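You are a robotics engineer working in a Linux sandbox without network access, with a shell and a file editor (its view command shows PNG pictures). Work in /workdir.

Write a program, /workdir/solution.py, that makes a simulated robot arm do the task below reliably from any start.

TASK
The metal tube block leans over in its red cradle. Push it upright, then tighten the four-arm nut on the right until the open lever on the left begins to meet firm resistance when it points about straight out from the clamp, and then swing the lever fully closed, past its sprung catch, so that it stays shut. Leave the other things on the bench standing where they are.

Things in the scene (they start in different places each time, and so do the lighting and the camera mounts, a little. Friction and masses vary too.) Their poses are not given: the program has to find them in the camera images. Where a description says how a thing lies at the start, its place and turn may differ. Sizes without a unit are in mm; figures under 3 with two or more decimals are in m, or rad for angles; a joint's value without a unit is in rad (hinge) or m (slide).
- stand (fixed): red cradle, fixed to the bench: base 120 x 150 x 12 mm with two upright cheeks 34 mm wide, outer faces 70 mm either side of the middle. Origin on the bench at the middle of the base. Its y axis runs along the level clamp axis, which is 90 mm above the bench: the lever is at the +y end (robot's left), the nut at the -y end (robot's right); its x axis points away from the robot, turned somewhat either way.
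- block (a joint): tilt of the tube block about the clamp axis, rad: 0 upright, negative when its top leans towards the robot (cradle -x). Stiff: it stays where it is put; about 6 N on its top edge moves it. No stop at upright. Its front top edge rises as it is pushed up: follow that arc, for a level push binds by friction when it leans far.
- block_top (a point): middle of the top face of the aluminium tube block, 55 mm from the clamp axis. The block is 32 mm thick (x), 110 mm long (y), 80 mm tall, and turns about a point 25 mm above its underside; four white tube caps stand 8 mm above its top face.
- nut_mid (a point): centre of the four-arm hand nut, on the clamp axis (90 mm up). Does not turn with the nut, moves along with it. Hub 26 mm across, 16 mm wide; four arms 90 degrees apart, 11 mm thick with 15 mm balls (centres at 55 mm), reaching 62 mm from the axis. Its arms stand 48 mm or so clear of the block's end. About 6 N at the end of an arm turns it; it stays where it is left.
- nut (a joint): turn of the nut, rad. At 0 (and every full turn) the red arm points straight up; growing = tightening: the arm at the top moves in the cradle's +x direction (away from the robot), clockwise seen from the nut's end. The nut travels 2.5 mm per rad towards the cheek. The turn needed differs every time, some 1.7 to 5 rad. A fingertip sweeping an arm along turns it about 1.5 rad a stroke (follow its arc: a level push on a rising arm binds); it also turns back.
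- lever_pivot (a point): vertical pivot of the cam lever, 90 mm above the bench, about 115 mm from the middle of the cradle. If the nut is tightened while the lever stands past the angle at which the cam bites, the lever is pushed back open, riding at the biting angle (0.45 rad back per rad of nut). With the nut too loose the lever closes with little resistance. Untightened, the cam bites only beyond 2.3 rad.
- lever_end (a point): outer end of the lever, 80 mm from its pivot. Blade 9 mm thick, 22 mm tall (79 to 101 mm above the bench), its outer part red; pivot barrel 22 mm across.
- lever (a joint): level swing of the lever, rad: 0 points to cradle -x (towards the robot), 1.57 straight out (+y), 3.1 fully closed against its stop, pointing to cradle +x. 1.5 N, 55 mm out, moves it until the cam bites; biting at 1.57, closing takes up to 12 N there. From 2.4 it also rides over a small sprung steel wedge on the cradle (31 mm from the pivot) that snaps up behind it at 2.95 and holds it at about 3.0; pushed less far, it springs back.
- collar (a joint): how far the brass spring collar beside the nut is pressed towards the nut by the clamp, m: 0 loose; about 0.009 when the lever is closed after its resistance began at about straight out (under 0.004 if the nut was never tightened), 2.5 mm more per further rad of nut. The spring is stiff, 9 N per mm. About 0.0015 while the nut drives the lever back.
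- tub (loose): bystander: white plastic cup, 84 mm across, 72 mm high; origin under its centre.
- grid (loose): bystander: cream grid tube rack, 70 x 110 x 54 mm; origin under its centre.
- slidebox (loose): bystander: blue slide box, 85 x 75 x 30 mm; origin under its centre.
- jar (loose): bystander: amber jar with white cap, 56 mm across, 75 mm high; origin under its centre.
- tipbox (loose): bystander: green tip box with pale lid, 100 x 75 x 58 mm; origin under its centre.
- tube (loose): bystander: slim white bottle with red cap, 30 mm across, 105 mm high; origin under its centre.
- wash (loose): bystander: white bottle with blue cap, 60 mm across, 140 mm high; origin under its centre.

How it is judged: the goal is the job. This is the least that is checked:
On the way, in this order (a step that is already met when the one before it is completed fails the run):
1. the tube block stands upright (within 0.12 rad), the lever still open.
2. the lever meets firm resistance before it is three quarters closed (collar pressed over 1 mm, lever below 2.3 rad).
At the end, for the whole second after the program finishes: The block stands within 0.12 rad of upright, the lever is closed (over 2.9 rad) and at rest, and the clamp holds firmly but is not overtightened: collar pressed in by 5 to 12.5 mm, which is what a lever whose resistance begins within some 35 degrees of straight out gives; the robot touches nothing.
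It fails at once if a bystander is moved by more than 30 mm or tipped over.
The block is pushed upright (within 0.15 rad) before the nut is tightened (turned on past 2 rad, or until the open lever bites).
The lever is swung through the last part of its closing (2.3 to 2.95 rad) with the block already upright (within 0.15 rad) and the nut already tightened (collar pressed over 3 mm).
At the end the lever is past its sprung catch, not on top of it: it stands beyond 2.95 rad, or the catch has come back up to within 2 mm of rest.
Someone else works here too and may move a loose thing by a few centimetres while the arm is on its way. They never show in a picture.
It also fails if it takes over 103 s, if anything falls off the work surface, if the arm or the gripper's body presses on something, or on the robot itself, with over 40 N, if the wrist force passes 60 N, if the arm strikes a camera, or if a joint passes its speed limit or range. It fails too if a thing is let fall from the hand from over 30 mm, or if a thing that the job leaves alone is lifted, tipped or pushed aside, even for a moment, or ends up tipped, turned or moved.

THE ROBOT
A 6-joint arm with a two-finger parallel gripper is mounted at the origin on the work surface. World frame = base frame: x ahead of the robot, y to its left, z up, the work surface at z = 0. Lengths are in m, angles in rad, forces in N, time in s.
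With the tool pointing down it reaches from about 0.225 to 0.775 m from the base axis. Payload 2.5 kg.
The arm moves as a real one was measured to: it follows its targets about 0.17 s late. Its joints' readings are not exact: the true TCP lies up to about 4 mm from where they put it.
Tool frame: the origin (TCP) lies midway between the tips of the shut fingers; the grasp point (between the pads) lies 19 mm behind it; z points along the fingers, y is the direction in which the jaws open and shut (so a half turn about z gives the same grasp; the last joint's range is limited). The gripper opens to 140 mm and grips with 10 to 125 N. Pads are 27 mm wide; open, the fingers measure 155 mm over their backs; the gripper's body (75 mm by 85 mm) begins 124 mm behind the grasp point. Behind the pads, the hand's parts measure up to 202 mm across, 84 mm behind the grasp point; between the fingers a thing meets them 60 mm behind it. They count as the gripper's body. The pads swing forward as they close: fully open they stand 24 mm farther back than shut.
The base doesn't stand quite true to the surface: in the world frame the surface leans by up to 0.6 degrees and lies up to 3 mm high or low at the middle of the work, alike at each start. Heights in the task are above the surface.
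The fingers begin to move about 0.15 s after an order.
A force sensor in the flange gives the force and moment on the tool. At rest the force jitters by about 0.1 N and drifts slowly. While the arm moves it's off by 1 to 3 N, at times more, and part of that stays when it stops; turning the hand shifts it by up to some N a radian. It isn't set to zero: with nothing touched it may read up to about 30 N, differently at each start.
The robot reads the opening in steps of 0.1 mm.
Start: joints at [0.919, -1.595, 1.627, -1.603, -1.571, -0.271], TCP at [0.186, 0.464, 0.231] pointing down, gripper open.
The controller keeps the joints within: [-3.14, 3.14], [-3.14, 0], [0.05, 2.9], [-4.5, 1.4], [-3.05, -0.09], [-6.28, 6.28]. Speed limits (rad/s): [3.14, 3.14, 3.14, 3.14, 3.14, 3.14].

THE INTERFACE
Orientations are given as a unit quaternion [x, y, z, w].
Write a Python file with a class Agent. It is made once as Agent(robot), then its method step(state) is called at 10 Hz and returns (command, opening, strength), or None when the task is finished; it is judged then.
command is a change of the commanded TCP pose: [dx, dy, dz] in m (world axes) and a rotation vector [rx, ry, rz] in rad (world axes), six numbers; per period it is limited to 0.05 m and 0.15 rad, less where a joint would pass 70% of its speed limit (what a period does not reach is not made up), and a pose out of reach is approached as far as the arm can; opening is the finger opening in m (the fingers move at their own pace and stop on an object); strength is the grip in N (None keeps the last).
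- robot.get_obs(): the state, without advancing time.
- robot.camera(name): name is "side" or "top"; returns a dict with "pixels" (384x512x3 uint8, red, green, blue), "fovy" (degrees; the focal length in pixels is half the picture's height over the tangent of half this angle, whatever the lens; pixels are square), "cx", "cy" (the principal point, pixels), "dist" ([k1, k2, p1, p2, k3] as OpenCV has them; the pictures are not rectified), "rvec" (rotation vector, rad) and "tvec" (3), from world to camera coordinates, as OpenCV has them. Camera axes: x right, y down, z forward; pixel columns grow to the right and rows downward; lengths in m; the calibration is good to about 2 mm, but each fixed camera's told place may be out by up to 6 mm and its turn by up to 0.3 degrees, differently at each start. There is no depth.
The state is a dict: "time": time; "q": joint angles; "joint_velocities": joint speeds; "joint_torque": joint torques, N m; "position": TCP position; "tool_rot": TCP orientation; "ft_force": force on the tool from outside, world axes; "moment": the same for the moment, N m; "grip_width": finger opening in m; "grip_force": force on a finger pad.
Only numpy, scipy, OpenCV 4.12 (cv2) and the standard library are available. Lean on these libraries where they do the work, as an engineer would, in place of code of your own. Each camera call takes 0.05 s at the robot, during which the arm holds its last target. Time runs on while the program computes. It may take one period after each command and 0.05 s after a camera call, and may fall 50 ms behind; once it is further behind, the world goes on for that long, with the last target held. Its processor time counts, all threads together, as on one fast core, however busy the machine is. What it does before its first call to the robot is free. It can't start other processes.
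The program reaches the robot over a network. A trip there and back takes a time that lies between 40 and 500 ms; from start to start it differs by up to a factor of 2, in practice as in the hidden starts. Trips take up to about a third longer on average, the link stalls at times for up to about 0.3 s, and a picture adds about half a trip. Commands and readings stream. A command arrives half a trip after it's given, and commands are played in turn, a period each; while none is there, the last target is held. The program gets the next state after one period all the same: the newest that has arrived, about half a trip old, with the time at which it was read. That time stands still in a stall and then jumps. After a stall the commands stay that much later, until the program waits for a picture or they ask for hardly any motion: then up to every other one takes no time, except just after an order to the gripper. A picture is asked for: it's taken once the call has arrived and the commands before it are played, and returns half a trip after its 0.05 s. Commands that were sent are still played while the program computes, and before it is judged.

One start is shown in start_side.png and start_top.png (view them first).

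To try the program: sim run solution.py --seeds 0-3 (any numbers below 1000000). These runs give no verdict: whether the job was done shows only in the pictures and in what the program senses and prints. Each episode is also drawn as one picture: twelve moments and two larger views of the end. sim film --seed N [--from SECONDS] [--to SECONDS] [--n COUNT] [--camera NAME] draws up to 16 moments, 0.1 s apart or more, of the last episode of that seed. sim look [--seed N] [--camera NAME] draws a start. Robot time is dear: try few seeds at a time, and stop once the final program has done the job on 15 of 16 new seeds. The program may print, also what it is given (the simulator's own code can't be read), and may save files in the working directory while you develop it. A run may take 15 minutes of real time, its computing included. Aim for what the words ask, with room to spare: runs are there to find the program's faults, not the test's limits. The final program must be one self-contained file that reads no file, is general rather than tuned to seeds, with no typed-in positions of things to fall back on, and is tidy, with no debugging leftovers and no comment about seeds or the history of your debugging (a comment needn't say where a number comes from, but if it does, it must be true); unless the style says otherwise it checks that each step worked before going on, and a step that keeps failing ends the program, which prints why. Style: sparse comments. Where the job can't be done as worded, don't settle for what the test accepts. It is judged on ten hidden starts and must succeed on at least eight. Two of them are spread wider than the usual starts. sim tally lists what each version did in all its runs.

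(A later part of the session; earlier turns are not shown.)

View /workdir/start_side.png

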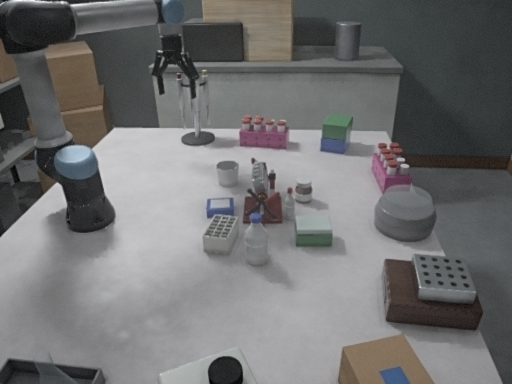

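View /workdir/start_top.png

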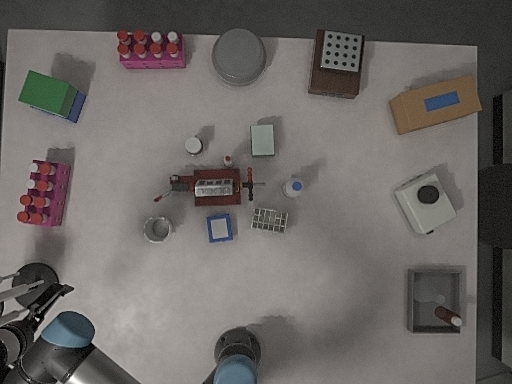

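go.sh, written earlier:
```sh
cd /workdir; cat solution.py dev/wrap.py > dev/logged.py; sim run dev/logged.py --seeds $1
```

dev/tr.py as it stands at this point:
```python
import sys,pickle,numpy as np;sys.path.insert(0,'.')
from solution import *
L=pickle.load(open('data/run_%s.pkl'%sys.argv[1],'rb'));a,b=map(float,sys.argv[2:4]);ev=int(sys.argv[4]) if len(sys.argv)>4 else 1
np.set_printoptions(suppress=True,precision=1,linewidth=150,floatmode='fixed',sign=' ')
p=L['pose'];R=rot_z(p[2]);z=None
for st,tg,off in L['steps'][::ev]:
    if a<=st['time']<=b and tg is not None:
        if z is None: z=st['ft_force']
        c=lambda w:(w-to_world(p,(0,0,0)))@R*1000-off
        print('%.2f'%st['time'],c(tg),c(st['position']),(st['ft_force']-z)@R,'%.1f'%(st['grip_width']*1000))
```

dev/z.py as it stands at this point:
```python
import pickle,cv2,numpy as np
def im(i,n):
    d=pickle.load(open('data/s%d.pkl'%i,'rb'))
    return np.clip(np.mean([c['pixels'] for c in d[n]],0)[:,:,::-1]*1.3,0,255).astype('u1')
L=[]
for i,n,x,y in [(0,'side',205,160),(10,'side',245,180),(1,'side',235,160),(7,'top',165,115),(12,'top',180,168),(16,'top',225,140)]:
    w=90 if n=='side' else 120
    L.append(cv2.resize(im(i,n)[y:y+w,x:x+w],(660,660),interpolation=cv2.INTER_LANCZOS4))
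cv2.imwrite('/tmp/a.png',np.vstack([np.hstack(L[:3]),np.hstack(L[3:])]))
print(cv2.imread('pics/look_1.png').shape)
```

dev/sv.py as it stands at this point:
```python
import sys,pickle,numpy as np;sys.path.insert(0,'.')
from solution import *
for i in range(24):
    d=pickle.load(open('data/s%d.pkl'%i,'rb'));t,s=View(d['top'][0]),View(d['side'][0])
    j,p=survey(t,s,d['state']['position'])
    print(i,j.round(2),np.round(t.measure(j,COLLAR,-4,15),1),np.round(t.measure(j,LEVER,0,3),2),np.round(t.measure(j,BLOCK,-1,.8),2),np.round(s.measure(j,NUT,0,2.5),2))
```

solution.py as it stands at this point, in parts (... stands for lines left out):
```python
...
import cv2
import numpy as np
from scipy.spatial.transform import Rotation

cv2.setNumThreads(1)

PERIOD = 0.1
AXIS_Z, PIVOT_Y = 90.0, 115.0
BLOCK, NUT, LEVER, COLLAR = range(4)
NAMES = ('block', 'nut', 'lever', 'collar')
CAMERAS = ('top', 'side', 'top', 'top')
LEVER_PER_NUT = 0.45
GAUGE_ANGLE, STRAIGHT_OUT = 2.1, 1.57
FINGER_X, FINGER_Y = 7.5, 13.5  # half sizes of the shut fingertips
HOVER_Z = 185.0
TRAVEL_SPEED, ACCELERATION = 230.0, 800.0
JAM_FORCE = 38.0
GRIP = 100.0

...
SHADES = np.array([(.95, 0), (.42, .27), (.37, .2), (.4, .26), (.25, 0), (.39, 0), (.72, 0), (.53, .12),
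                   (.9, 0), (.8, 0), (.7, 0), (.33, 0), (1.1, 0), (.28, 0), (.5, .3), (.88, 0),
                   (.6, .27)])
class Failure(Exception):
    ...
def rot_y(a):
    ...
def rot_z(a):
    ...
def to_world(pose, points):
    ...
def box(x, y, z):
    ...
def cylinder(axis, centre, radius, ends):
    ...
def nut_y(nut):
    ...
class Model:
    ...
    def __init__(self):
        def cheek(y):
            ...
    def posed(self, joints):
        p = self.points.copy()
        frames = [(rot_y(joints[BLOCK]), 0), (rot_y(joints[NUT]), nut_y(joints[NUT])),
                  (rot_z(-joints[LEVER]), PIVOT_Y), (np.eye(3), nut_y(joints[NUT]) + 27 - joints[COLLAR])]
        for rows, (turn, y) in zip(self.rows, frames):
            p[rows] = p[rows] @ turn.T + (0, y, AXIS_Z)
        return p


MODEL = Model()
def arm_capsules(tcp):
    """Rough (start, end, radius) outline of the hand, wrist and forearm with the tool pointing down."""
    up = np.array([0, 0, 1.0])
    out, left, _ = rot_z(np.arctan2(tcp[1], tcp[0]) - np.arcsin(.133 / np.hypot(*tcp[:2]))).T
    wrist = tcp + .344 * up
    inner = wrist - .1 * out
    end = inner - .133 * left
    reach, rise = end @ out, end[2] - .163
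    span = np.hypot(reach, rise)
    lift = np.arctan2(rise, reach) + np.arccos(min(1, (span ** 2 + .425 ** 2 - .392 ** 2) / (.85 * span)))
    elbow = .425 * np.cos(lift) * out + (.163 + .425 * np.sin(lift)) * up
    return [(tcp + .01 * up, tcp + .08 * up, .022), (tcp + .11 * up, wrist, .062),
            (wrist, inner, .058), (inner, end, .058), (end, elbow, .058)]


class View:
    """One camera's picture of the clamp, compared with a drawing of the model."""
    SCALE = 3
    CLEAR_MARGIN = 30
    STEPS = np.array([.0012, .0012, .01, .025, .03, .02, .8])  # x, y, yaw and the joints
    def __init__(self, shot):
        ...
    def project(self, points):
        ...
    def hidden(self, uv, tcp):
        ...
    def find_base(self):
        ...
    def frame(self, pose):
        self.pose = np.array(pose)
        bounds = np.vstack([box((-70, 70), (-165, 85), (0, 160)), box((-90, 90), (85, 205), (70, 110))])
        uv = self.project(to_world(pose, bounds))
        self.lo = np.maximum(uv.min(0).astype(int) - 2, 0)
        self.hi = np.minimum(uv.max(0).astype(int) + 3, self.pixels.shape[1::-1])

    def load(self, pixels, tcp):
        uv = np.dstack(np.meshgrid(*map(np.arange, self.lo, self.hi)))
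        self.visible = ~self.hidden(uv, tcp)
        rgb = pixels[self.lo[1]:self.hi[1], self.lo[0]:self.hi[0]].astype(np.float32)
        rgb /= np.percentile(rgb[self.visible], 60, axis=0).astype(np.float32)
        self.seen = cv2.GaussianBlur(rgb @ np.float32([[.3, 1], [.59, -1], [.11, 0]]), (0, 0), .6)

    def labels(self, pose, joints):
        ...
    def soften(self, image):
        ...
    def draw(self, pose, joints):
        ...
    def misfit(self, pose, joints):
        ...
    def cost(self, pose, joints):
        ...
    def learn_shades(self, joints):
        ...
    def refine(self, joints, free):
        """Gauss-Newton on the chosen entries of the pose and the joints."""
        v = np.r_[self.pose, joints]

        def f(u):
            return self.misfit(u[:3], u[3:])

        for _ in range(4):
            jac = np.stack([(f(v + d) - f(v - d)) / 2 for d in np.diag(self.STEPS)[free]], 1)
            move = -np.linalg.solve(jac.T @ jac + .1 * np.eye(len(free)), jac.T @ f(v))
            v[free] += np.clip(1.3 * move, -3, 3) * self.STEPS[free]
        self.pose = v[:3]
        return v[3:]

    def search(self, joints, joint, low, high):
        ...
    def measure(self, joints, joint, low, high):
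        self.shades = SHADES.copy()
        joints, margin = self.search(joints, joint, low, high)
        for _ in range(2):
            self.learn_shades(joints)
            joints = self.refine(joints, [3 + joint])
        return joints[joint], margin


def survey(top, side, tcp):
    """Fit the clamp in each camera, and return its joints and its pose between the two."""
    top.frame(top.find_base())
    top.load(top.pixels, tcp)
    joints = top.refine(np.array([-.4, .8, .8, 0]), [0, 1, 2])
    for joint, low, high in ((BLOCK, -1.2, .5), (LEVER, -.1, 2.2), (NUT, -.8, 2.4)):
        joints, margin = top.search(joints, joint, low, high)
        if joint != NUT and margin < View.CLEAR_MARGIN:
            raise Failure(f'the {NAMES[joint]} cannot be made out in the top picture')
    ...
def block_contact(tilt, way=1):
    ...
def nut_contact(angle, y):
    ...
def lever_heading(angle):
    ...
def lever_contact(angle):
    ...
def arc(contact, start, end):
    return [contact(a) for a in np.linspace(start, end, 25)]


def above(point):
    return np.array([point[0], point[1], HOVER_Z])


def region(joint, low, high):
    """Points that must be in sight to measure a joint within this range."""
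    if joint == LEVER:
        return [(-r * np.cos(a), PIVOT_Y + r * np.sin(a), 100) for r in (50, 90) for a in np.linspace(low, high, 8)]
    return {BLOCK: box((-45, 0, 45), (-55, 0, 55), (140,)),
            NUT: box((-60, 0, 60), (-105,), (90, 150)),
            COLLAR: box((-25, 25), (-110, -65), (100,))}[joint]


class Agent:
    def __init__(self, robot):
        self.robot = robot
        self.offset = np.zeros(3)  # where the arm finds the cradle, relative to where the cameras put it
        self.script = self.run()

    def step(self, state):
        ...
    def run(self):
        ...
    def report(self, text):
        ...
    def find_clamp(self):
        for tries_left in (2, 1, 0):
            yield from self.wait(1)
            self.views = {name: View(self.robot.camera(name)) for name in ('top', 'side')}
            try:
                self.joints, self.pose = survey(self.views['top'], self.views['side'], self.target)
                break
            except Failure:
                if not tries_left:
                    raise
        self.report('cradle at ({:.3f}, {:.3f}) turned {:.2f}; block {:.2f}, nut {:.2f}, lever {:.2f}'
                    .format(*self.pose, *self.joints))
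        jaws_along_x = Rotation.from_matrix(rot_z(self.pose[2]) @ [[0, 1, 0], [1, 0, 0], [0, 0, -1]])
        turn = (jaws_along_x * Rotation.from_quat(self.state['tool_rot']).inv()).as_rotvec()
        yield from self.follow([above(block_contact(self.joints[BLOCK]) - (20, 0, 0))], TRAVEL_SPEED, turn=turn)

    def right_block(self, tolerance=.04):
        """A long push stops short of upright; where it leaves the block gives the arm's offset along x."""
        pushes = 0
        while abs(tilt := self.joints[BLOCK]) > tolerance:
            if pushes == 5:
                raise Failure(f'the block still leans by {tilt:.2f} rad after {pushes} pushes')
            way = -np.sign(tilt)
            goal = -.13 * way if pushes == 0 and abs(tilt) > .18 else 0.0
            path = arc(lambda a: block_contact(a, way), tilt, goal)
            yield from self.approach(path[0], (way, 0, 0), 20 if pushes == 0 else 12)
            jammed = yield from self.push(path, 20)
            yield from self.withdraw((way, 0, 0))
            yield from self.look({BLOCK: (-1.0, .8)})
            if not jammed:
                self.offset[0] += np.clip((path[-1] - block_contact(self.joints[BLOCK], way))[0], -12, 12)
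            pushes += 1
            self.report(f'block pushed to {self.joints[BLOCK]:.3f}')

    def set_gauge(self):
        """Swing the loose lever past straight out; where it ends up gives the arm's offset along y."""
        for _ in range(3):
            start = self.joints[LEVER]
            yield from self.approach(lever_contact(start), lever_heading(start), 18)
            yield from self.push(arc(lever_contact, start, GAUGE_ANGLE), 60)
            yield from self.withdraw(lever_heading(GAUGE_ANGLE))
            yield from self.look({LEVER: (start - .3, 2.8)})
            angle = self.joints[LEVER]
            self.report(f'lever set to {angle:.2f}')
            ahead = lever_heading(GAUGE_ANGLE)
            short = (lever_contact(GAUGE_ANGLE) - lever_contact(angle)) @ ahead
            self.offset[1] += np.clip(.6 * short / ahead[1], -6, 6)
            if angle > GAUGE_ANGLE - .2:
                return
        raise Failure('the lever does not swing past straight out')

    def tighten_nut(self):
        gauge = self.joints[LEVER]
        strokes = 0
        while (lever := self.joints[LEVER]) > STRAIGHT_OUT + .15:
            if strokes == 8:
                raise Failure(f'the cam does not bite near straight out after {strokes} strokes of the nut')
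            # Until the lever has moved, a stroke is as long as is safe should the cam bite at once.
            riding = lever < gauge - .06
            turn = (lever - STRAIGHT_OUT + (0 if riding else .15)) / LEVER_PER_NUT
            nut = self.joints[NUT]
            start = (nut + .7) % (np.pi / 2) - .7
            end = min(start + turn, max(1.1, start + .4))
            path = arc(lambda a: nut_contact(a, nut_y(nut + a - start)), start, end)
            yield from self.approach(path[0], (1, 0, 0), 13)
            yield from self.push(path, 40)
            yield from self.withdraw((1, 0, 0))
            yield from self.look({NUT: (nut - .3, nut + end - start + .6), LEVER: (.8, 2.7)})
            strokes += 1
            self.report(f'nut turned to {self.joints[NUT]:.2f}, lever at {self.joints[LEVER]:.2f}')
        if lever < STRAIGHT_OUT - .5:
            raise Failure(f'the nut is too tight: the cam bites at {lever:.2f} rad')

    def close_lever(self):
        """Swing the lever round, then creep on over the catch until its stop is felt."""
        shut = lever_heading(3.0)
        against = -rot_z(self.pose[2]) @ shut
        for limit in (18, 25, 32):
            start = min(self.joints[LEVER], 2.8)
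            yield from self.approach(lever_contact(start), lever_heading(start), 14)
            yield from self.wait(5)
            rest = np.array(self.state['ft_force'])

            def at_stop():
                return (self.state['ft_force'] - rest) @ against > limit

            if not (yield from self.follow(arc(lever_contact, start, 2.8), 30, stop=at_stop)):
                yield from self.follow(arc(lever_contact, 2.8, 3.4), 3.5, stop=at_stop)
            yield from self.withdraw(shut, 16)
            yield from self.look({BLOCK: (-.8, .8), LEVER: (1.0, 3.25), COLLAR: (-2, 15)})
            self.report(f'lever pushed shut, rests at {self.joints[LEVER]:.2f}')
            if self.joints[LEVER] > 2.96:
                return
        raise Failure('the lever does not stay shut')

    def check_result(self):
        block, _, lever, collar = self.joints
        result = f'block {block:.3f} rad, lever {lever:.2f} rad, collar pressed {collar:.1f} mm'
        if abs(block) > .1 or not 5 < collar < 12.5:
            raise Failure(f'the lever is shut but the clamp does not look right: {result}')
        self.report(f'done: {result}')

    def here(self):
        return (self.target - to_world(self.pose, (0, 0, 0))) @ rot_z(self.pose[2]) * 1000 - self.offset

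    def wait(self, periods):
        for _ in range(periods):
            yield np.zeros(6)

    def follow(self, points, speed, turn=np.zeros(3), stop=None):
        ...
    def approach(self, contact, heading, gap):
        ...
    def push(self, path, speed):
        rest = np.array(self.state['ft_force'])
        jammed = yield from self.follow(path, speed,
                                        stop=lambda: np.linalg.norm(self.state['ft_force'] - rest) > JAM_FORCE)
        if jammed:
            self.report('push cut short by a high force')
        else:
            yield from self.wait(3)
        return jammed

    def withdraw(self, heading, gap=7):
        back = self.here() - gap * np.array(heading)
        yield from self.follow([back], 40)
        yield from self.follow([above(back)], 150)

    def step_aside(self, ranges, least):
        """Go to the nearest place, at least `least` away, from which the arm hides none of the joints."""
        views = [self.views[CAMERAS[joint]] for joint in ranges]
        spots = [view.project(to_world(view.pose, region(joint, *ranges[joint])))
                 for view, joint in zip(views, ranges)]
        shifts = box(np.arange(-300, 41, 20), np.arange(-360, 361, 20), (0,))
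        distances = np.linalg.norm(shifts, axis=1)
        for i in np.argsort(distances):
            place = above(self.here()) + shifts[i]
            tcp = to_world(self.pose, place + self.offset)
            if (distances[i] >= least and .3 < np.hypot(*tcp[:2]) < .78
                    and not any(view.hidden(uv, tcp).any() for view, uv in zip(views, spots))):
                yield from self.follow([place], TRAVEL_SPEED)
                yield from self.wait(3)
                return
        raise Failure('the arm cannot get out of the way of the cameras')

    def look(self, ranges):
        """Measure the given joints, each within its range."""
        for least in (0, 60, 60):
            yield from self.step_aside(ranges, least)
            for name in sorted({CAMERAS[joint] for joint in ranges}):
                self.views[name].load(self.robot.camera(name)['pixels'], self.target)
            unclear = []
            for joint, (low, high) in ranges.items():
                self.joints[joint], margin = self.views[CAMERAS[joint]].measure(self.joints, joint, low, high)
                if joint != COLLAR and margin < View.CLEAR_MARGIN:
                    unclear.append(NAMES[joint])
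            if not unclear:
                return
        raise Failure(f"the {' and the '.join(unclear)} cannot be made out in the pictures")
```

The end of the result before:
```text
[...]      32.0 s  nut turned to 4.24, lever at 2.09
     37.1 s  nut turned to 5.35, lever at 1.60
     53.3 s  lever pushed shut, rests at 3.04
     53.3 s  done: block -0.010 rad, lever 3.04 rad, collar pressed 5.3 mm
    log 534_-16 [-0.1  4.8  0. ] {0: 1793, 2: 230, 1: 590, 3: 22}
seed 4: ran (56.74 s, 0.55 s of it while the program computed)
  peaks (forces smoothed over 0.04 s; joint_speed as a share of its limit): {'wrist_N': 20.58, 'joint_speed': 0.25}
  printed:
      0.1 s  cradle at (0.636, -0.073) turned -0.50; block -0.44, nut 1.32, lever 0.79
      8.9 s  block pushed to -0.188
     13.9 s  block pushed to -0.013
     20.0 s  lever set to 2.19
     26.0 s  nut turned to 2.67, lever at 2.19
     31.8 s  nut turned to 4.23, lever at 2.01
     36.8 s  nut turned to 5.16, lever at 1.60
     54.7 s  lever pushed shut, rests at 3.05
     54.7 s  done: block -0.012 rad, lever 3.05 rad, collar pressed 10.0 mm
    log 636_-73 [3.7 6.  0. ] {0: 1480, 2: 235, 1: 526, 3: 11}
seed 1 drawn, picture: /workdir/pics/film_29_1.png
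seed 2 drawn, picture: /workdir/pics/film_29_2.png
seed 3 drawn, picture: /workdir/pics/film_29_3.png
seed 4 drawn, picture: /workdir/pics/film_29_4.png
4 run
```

```bash
cd /workdir; cat > dev/col.py <<'E'
import sys,pickle,numpy as np;sys.path.insert(0,'.')
from solution import *
O=[]
for name in sys.argv[1:]:
  L=pickle.load(open('data/run_%s.pkl'%name,'rb'))
  T=[p for p in L['pics'] if p[0]=='top'];row=[]
  for p in [T[0],T[-2],T[-1]]:
    v=View(p[2]);g=np.dstack(np.meshgrid(np.arange(25,-25,-1/8),np.arange(-50,-130,-1/8),[92.],indexing='ij'))
    o=cv2.remap(p[2]['pixels'],v.project(to_world(L['vp']['top'],g)).astype('f4'),None,cv2.INTER_CUBIC)[:,:,::-1]
    o=np.clip(o*1.7,0,255).astype('u1').copy()
    for y in range(-60,-130,-10):
        cv2.line(o,((-50-y)*8,0),((-50-y)*8,40),(255,200,0),1);cv2.putText(o,str(y),((-50-y)*8-15,55),0,.45,(0,255,255))
    row.append(o)
  O.append(np.hstack(row))
cv2.imwrite('/tmp/a.png',np.vstack(O))
E
python3 dev/col.py 597_9 552_41 534_-16 636_-73
```

View /tmp/a.png

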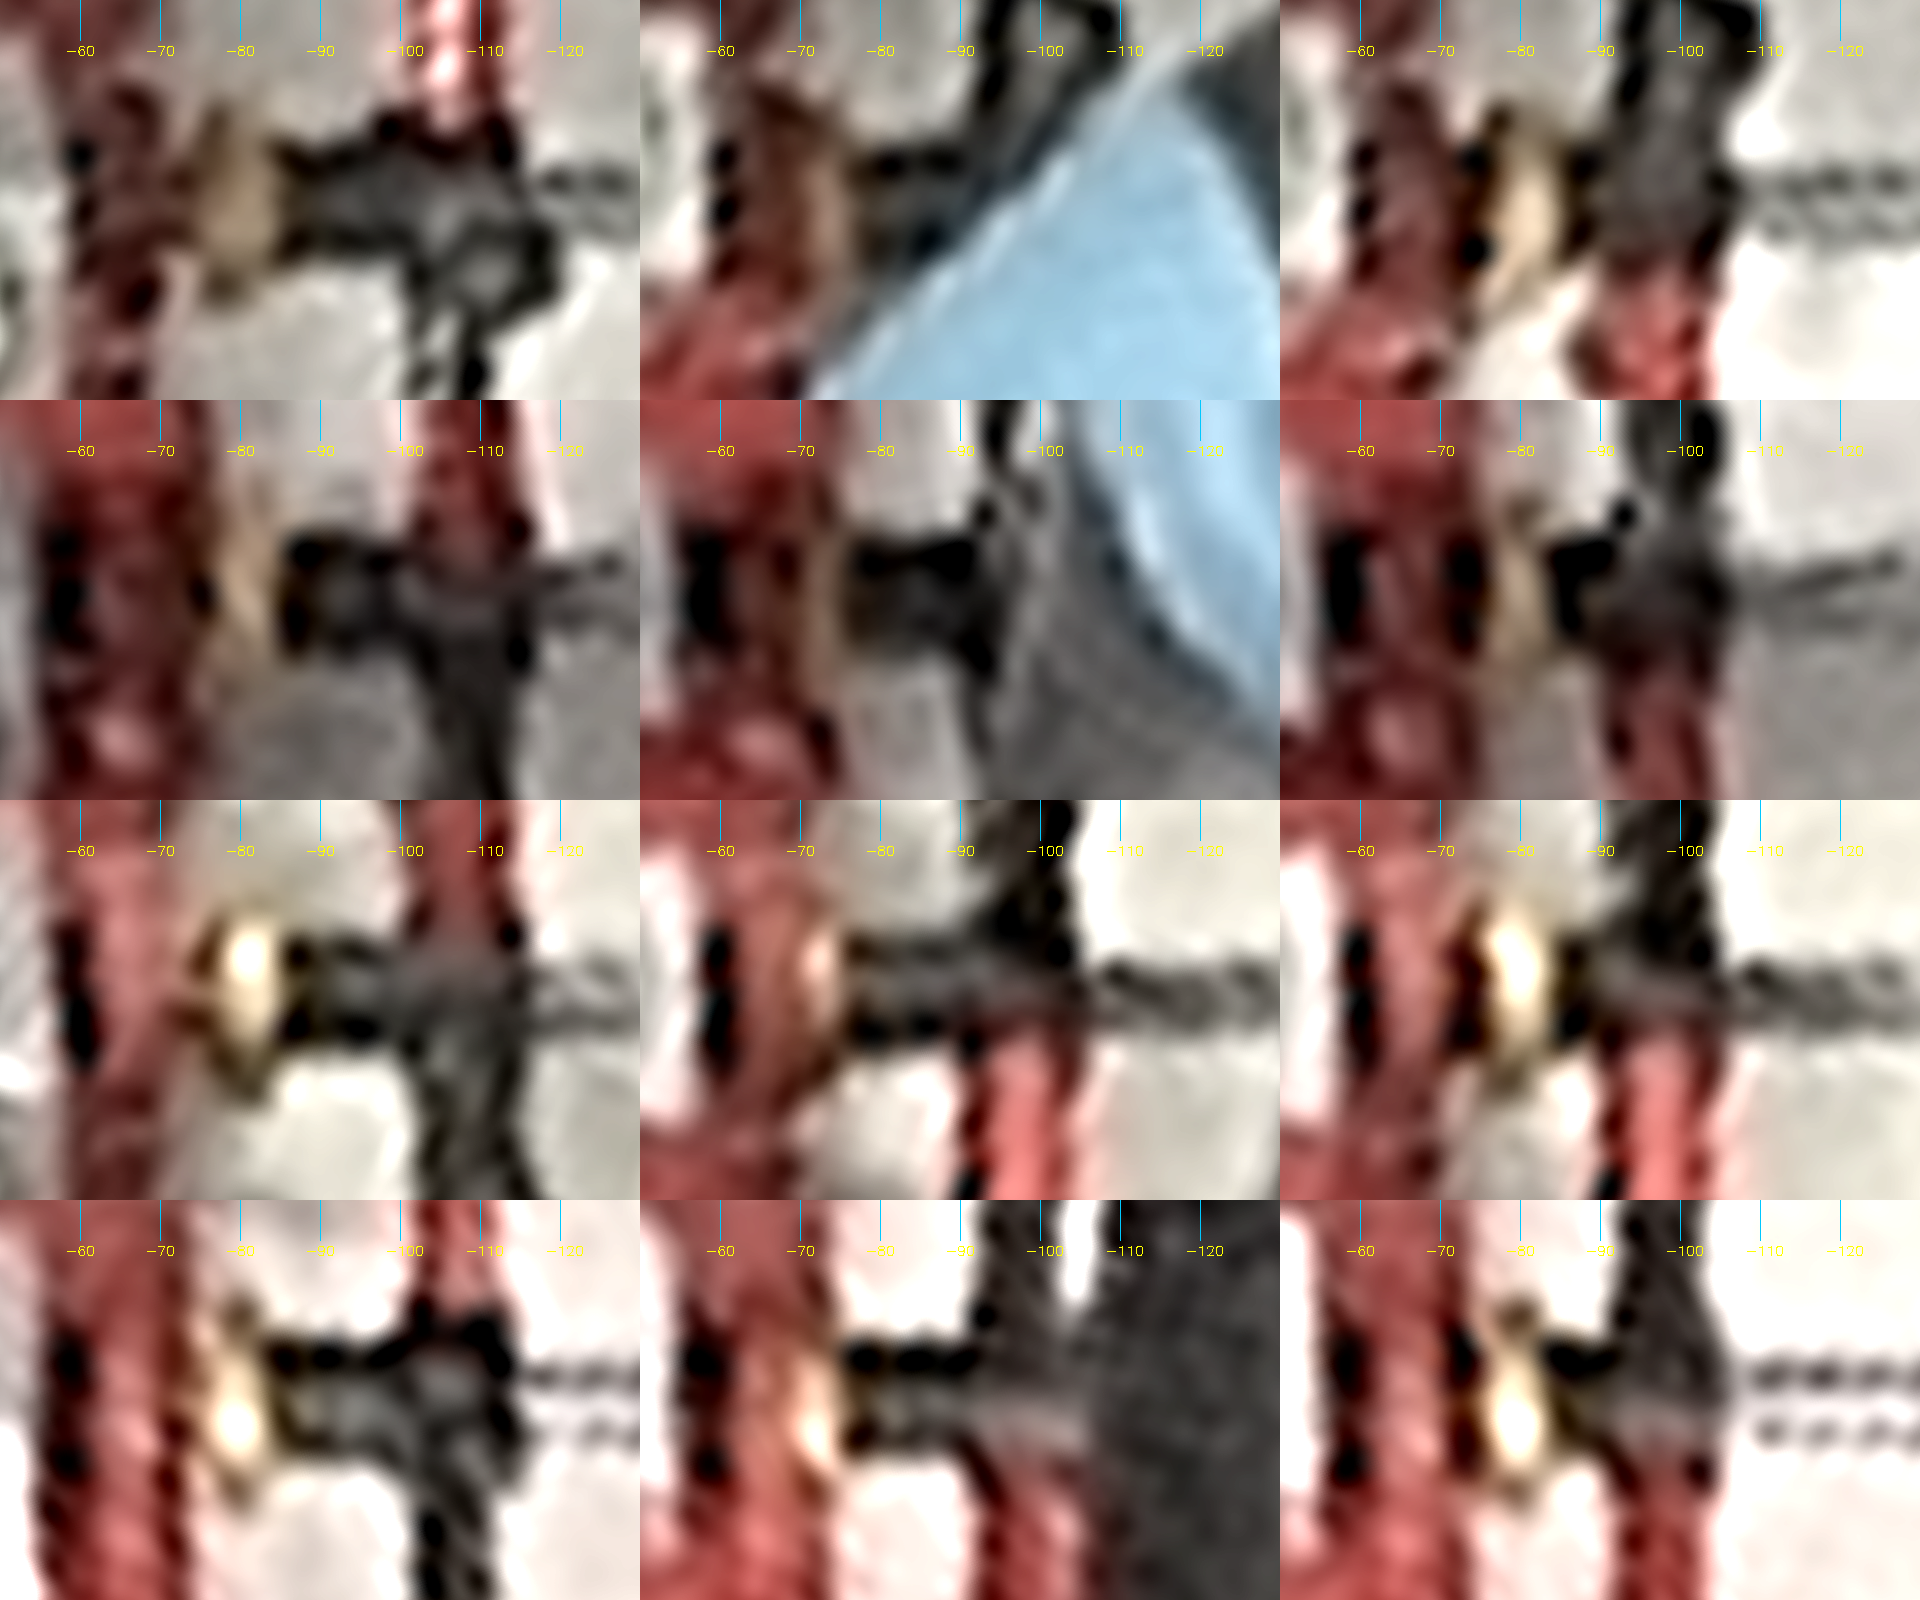

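```bash
cd /workdir; python3 - <<'E'
s=open('solution.py').read()
def rep(a,b):
    global s
    assert s.count(a)==1,a
    s=s.replace(a,b)
rep(".02, .8])  # x, y, yaw and the joints",".02])  # x, y, yaw, block, nut, lever")
rep("        v = np.r_[self.pose, joints]\n","        v = np.r_[self.pose, joints[:COLLAR]]\n")
rep("return self.misfit(u[:3], u[3:])","return self.misfit(u[:3], np.r_[u[3:], joints[COLLAR]])")
rep("        return v[3:]\n","        return np.r_[v[3:], joints[COLLAR]]\n")
rep("nut_y(joints[NUT]) + 27 - joints[COLLAR]","nut_y(joints[NUT]) + COLLAR_GAP - joints[COLLAR]")
rep("AXIS_Z, PIVOT_Y = 90.0, 115.0","AXIS_Z, PIVOT_Y, COLLAR_GAP = 90.0, 115.0, 27.5")
rep("    def load(self, pixels, tcp):\n","    def load(self, pixels, tcp):\n        self.pixels = pixels\n")
rep("""        return joints[joint], margin
""","""        return joints[joint], margin

    def collar(self, nut):
        \"\"\"How far the collar is pressed in, from the bright yellow ring that it makes on the axis.\"\"\"
        ys = np.arange(-90, -72, .25)
        strip = np.dstack(np.meshgrid(np.arange(-6, 7.0), ys, [AXIS_Z + 12]))
        uv = self.project(to_world(self.pose, strip)).astype(np.float32)
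        _, green, blue = cv2.remap(self.pixels.astype(np.float32), uv, None, cv2.INTER_CUBIC).mean(1).T
        brass = 2 * green - blue
        weight = np.maximum(brass - (brass.max() + brass.min()) / 2, 0)
        return nut_y(nut) + COLLAR_GAP - np.average(ys, weights=weight + 1e-9)
""")
rep("""            for joint, (low, high) in ranges.items():
                self.joints[joint], margin = self.views[CAMERAS[joint]].measure(self.joints, joint, low, high)
                if joint != COLLAR and margin < View.CLEAR_MARGIN:
""","""            for joint, limits in ranges.items():
                view = self.views[CAMERAS[joint]]
                if joint == COLLAR:
                    self.joints[joint] = view.collar(self.joints[NUT])
                    continue
                self.joints[joint], margin = view.measure(self.joints, joint, *limits)
                if margin < View.CLEAR_MARGIN:
""")
rep("COLLAR: (-2, 15)})","COLLAR: None})")
rep("region(joint, *ranges[joint])","region(joint, ranges[joint])")
rep("def region(joint, low, high):","def region(joint, limits):")
rep("np.linspace(low, high, 8)","np.linspace(*limits, 8)")
rep("within this range.","within these limits.")
open('solution.py','w').write(s)
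E
cat > dev/sv.py <<'E'
import sys,pickle,numpy as np;sys.path.insert(0,'.')
from solution import *
c=[]
for i in range(24):
    d=pickle.load(open('data/s%d.pkl'%i,'rb'));t,s=View(d['top'][0]),View(d['side'][0])
    j,p=survey(t,s,d['state']['position']);c.append(t.collar(j[1]))
print(np.round(c,1),np.mean(c),np.std(c))
for name,nut in (('509_-22',5.56),('597_9',4.98),('552_41',4.96),('534_-16',5.35),('636_-73',5.16)):
    L=pickle.load(open('data/run_%s.pkl'%name,'rb'));v=View(L['pics'][-1][2]);v.pose=L['vp']['top']
    S=[x for x in L['steps'] if x[1] is not None];p=L['pose'];R=rot_z(p[2])
    P=np.array([(x[0]['position']-to_world(p,(0,0,0)))@R*1000 for x in S]);F=np.array([x[0]['ft_force'] for x in S])@R;F-=np.median(F,0)
    m=(P[:,2]<95)&(P[:,0]>50);k=np.where(m)[0];k=k[F[k,1]>14][0]
    print(name,round(v.collar(nut),1),'stop felt at',P[k].round(1),'offset',S[-1][2].round(1),'side-top',((L['vp']['side']-L['vp']['top'])@R*1000).round(1))
E
python3 dev/sv.py; python3 dev/tr.py 636_-73 43.5 53 2
```

```text
[-0.1  0.1  0.  -0.8 -0.5 -1.1  0.3  0.  -0.2  0.2 -0.9 -0.3  0.6 -0.1
  0.7  1.1  0.8  0.2  0.2  0.1  0.1  1.   0.2  0.5] 0.10219880313290435 0.5391273700612103
509_-22 9.5 stop felt at [ 60.6 136.2  85.9] offset [-0.9  0.   0. ] side-top [-8.7  0.2  0. ]
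597_9 9.8 stop felt at [ 62.3 132.   86.4] offset [-0.6 -0.2  0. ] side-top [  0.6 -15.    0. ]
552_41 9.2 stop felt at [ 56.5 135.   86.6] offset [-5.2  0.3  0. ] side-top [-4.3  5.1  0. ]
534_-16 9.8 stop felt at [ 60.8 143.2  86.3] offset [-0.1  4.8  0. ] side-top [ 3.3 -0.9  0. ]
636_-73 9.1 stop felt at [ 65.4 140.4  86.6] offset [3.7 6.  0. ] side-top [-2.   3.3  0. ]
43.52 [  38.0  169.0   87.0] [  26.4  175.1   86.6] [ 0.0  0.0  0.0] -0.0
43.73 [  42.7  165.4   87.0] [  31.6  172.6   86.5] [-0.8  0.8 -0.7] -0.0
43.92 [  47.0  161.4   87.0] [  36.6  169.6   86.5] [-0.9  1.5 -0.0] -0.0
44.12 [  50.9  157.0   87.0] [  40.9  166.3   86.5] [-5.1  2.7  0.6] -0.1
44.33 [  53.0  154.4   87.0] [  44.8  162.7   86.4] [-8.5  4.1  0.5] -0.1
44.52 [  53.4  153.8   87.0] [  49.4  158.1   86.4] [-1.2  3.5 -0.4] -0.0
44.73 [  53.8  153.3   87.0] [  51.3  155.8   86.4] [-1.7  4.8 -0.1] -0.1
44.92 [  54.2  152.7   87.0] [  51.8  155.1   86.5] [-2.9  4.8 -0.1] -0.1
45.12 [  54.5  152.1   87.0] [  52.2  154.5   86.5] [-2.2  4.8 -0.9] -0.1
45.33 [  54.9  151.5   87.0] [  52.6  153.9   86.5] [-2.6  4.5 -0.7] -0.1
45.53 [  55.3  150.9   87.0] [  53.0  153.3   86.5] [-2.1  4.6 -0.1] -0.1
45.73 [  55.7  150.4   87.0] [  53.4  152.8   86.5] [-2.3  4.9 -0.2] -0.1
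45.92 [  56.0  149.8   87.0] [  53.8  152.2   86.5] [-1.8  4.9 -0.2] -0.1
46.13 [  56.4  149.2   87.0] [  54.2  151.6   86.5] [-3.1  4.7 -0.9] -0.1
46.33 [  56.7  148.6   87.0] [  54.5  151.0   86.5] [-2.3  4.8 -0.6] -0.1
46.52 [  57.1  147.9   87.0] [  54.9  150.5   86.5] [-2.9  4.9 -1.2] -0.1
46.73 [  57.4  147.3   87.0] [  55.2  149.9   86.5] [-2.8  4.8 -0.9] -0.0
46.93 [  57.7  146.7   87.0] [  55.6  149.3   86.5] [-2.6  5.3 -0.5] -0.1
47.12 [  58.1  146.1   87.0] [  55.9  148.7   86.5] [-1.6  4.6 -0.8] -0.0
47.33 [  58.4  145.5   87.0] [  56.2  148.1   86.5] [-2.3  5.2 -0.8] -0.1
47.52 [  58.7  144.9   87.0] [  56.5  147.5   86.5] [-2.0  5.0 -0.2] -0.1
47.73 [  59.0  144.2   87.0] [  56.9  146.9   86.5] [-2.4  5.4 -0.8] -0.1
47.92 [  59.3  143.6   87.0] [  57.2  146.3   86.5] [-2.4  6.4 -0.6] -0.1
48.13 [  59.5  143.0   87.0] [  57.5  145.6   86.5] [-2.1  5.8 -1.3] -0.1
48.33 [  59.8  142.3   87.0] [  57.8  145.1   86.5] [-2.2  6.3 -1.6] -0.1
48.52 [  60.1  141.7   87.0] [  58.1  144.4   86.5] [-1.2  6.3 -1.1] -0.0
48.73 [  60.4  141.0   87.0] [  58.3  143.8   86.5] [-1.7  6.7 -1.3] -0.1
48.93 [  60.6  140.4   87.0] [  58.6  143.2   86.5] [-1.3  7.1 -1.2] -0.0
49.12 [  60.9  139.7   87.0] [  58.9  142.6   86.5] [-1.9  6.5 -0.6] -0.0
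49.32 [  61.1  139.1   87.0] [  59.1  142.0   86.5] [-1.8  6.9 -0.7] -0.1
49.52 [  61.3  138.4   87.0] [  59.4  141.3   86.5] [-0.7  7.2 -0.6] -0.0
49.73 [  61.6  137.8   87.0] [  60.6  139.6   86.8] [ 4.4  2.3 -0.3] -0.0
49.92 [  61.8  137.1   87.0] [  60.8  139.2   86.8] [ 3.5  3.6 -0.2] -0.0
50.13 [  62.0  136.4   87.0] [  60.9  138.7   86.8] [ 3.0  4.5 -0.4] -0.0
50.33 [  62.2  135.8   87.0] [  61.0  138.3   86.8] [ 2.4  5.5 -0.3] -0.0
50.52 [  62.4  135.1   87.0] [  61.1  137.7   86.8] [ 1.8  5.4 -0.9] -0.0
50.73 [  62.6  134.4   87.0] [  61.2  137.0   86.8] [ 1.5  5.3 -0.7] -0.0
50.92 [  62.8  133.8   87.0] [  61.4  136.4   86.7] [ 1.1  5.8 -1.1] -0.0
51.13 [  63.0  133.1   87.0] [  61.5  135.8   86.7] [ 0.7  6.6 -1.8] -0.0
51.33 [  63.2  132.4   87.0] [  61.6  135.3   86.6] [ 0.5  7.6 -1.1] -0.0
51.53 [  63.4  131.8   87.0] [  61.6  135.0   86.6] [ 0.3  9.9 -1.3] -0.0
51.73 [  63.6  131.1   87.0] [  61.6  134.7   86.6] [-0.2 12.0 -1.4] -0.0
51.92 [  63.8  130.4   87.0] [  61.7  134.4   86.6] [-1.2 14.2 -1.3] -0.0
52.12 [  63.3  134.0   87.0] [  61.8  134.1   86.7] [-1.7 16.1 -1.5] -0.0
52.33 [  62.2  142.0   87.0] [  61.8  133.9   86.7] [-1.6 18.6 -1.7] -0.0
52.52 [  61.6  145.9   94.4] [  62.1  135.8   86.7] [ 3.7  2.5 -1.0] -0.0
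52.73 [  61.6  145.9  122.1] [  62.2  141.7   87.0] [ 6.7 -2.0  0.1] -0.0
52.92 [  61.6  145.9  149.9] [  61.5  145.4   96.4] [ 7.0 -0.8 -1.4] -0.0
```

```bash
cd /workdir; python3 - <<'E'
s=open('solution.py').read()
def rep(a,b):
    global s
    assert s.count(a)==1,a
    s=s.replace(a,b)
rep("GAUGE_ANGLE, STRAIGHT_OUT = 2.1, 1.57","GAUGE_ANGLE, BITE_ANGLE = 2.06, 1.6")
s=s.replace("STRAIGHT_OUT","BITE_ANGLE")
rep("(0 if riding else .15)","(0 if riding else .2)")
rep("angle > GAUGE_ANGLE - .2:","angle > GAUGE_ANGLE - .09:")
rep("strokes == 8","strokes == 9")
rep("""                return (self.state['ft_force'] - rest) @ against > limit
""","""                force = self.state['ft_force'] - rest
                return force @ against > limit or np.linalg.norm(force) > JAM_FORCE
""")
rep("""    def here(self):
        return (self.target - to_world(self.pose, (0, 0, 0))) @ rot_z(self.pose[2]) * 1000 - self.offset
""","""    def to_cradle(self, point):
        return (point - to_world(self.pose, (0, 0, 0))) @ rot_z(self.pose[2]) * 1000 - self.offset
""")
s=s.replace("self.here()","self.to_cradle(self.target)")
rep("""            self.report('push cut short by a high force')
""","""            self.report('push cut short by a high force')
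            yield from self.follow([self.to_cradle(self.state['position'])], 100)
""")
open('solution.py','w').write(s)
f=s.replace("self.offset = np.zeros(3)","self.offset = np.array([13.,0,0])").replace("(18, 25, 32)","(4, 18, 25)").replace("20 if pushes == 0","33 if pushes == 0")
open('dev/fault.py','w').write(f+open('dev/wrap.py').read())
E
sim run dev/fault.py --seeds 9; sh dev/go.sh 14
```

```text
seed 9: stopped at 9.66 s: the force at the wrist passed 60 N (9.66 s, 0.3 s of it while the program computed)
  peaks (forces smoothed over 0.04 s; joint_speed as a share of its limit): {'wrist_N': 64.61, 'joint_speed': 0.22}
  printed:
      0.0 s  cradle at (0.610, 0.026) turned 0.00; block -0.45, nut 0.34, lever 0.63
      6.1 s  push cut short by a high force
      7.9 s  block pushed to -0.316
seed 9 drawn, picture: /workdir/pics/film_30_9.png
1 run
seed 14: ran (56.04 s, 0.62 s of it while the program computed)
  peaks (forces smoothed over 0.04 s; joint_speed as a share of its limit): {'wrist_N': 23.2, 'joint_speed': 0.28}
  printed:
      0.0 s  cradle at (0.621, -0.097) turned 0.57; block -0.26, nut 0.70, lever 0.97
      8.5 s  block pushed to -0.179
     13.4 s  block pushed to 0.003
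     19.7 s  lever set to 2.05
     24.9 s  nut turned to 1.12, lever at 2.04
     30.4 s  nut turned to 2.57, lever at 2.04
     36.1 s  nut turned to 3.97, lever at 1.70
     54.0 s  lever pushed shut, rests at 3.03
     54.0 s  done: block 0.002 rad, lever 3.03 rad, collar pressed 9.3 mm
    log 620_-96 [ 2.4 -1.   0. ] {0: 1127, 2: 137, 1: 578}
seed 14 drawn, picture: /workdir/pics/film_31_14.png
1 run
```

```bash
cd /workdir; sim film --seed 9 --from 5 --to 9.7 --n 8; python3 - <<'E'
s=open('solution.py').read()
def rep(a,b):
    global s
    assert s.count(a)==1,a
    s=s.replace(a,b)
a=s.index("    def right_block");b=s.index("    def set_gauge")
s=s[:a]+'''    def feel_block(self, way):
        """Creep up to the block; where it is first felt gives the arm's offset along x."""
        contact = block_contact(self.joints[BLOCK], way)
        ahead = np.array([way, 0, 0])
        yield from self.approach(contact, ahead, 22)
        yield from self.wait(4)
        rest = np.array(self.state['ft_force'])
        against = -rot_z(self.pose[2]) @ ahead
        if (yield from self.follow([contact + 16 * ahead], 8,
                                   stop=lambda: (self.state['ft_force'] - rest) @ against > 4)):
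            self.offset[0] += self.to_cradle(self.state['position'])[0] - contact[0]
        yield from self.follow([contact - 4 * ahead - (0, 0, 4)], 60)
        yield from self.wait(5)

    def right_block(self, tolerance=.04):
        pushes = 0
        while abs(tilt := self.joints[BLOCK]) > tolerance:
            if pushes == 4:
                raise Failure(f'the block still leans by {tilt:.2f} rad after {pushes} pushes')
            way = -np.sign(tilt)
            path = arc(lambda a: block_contact(a, way), tilt, 0)
            if abs(tilt) > .15:
                yield from self.feel_block(way)
            else:
                yield from self.approach(path[0], (way, 0, .4), 16)
            jammed = yield from self.push(path, 18)
            yield from self.withdraw((way, 0, 0))
            yield from self.look({BLOCK: (-1.0, .8)})
            if not jammed:
                self.offset[0] += np.clip((path[-1] - block_contact(self.joints[BLOCK], way))[0], -12, 12)
            pushes += 1
            self.report(f'block pushed to {self.joints[BLOCK]:.3f}')

'''+s[b:]
rep("self.approach(path[0], (1, 0, 0), 13)","self.approach(path[0], (1, 0, max(0, -start)), 13)")
rep("(20, 0, 0))]","(22, 0, 0))]")
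open('solution.py','w').write(s)
f=s.replace("self.offset = np.zeros(3)","self.offset = np.array([13.,-6,0])").replace("(18, 25, 32)","(4, 18, 25)").replace("way), tilt, 0)","way), tilt, 0 if pushes or tolerance>.05 else .13)").replace("if not jammed:\n                self.offset","if pushes and not jammed:\n                self.offset")
open('dev/fault.py','w').write(f+open('dev/wrap.py').read())
E
ls -t pics | head -1
```

```text
picture: /workdir/pics/part_0_9.png
part_0_9.png
```

View /workdir/pics/part_0_9.png

```bash
cd /workdir; sim run dev/fault.py --seeds 9
```

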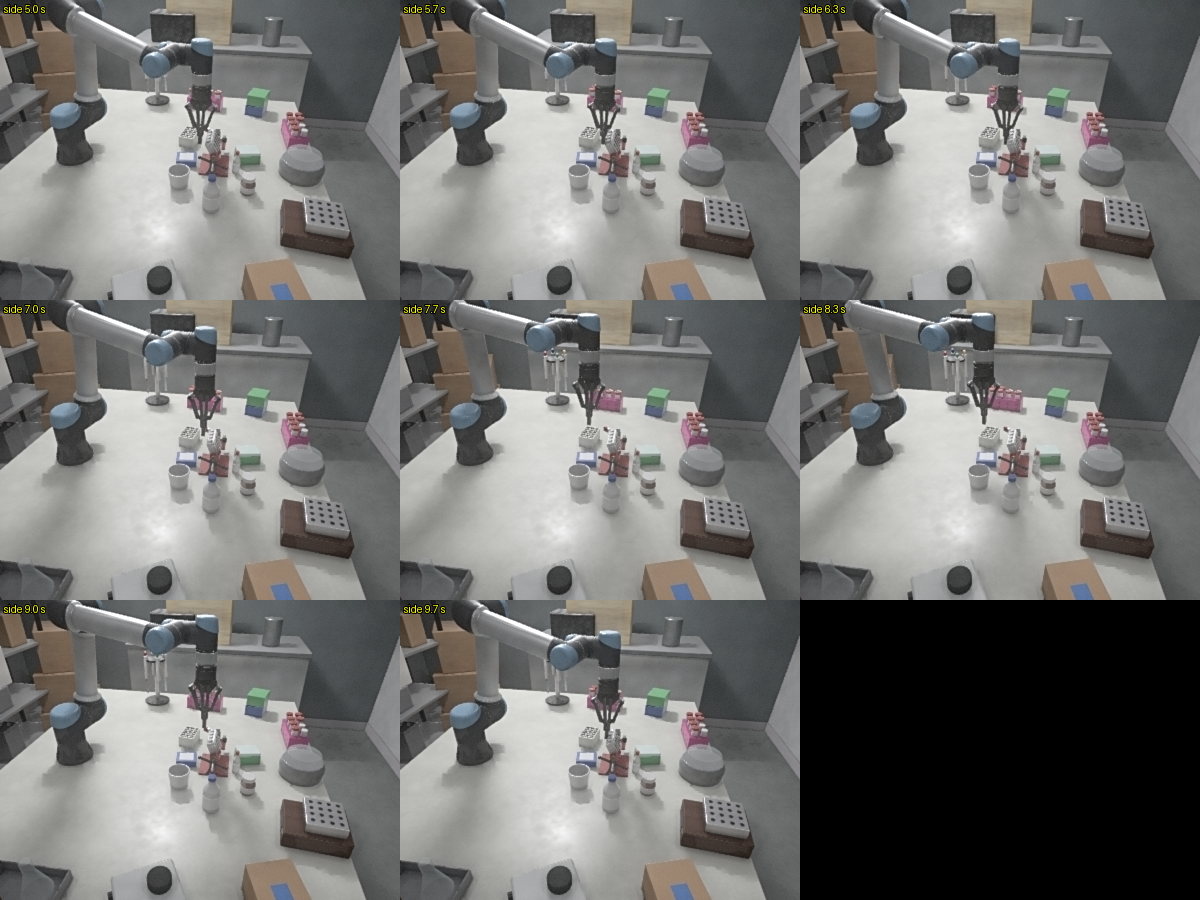

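```text
seed 9: ran (71.63 s, 0.22 s of it while the program computed)
  peaks (forces smoothed over 0.04 s; joint_speed as a share of its limit): {'wrist_N': 22.03, 'joint_speed': 0.21}
  printed:
      0.0 s  cradle at (0.610, 0.026) turned 0.00; block -0.45, nut 0.34, lever 0.63
     11.3 s  block pushed to 0.111
     17.1 s  block pushed to 0.003
     23.0 s  lever set to 2.10
     28.3 s  nut turned to 1.06, lever at 2.10
     34.2 s  nut turned to 2.59, lever at 2.10
     40.1 s  nut turned to 4.14, lever at 2.10
     45.9 s  nut turned to 5.67, lever at 1.65
     55.8 s  lever pushed shut, rests at 1.65
     69.6 s  lever pushed shut, rests at 3.05
     69.6 s  done: block 0.001 rad, lever 3.05 rad, collar pressed 9.8 mm
    log 609_25 [-3. -3.  0.] {0: 1016, 2: 242, 1: 383}
seed 9 drawn, picture: /workdir/pics/film_32_9.png
1 run
```

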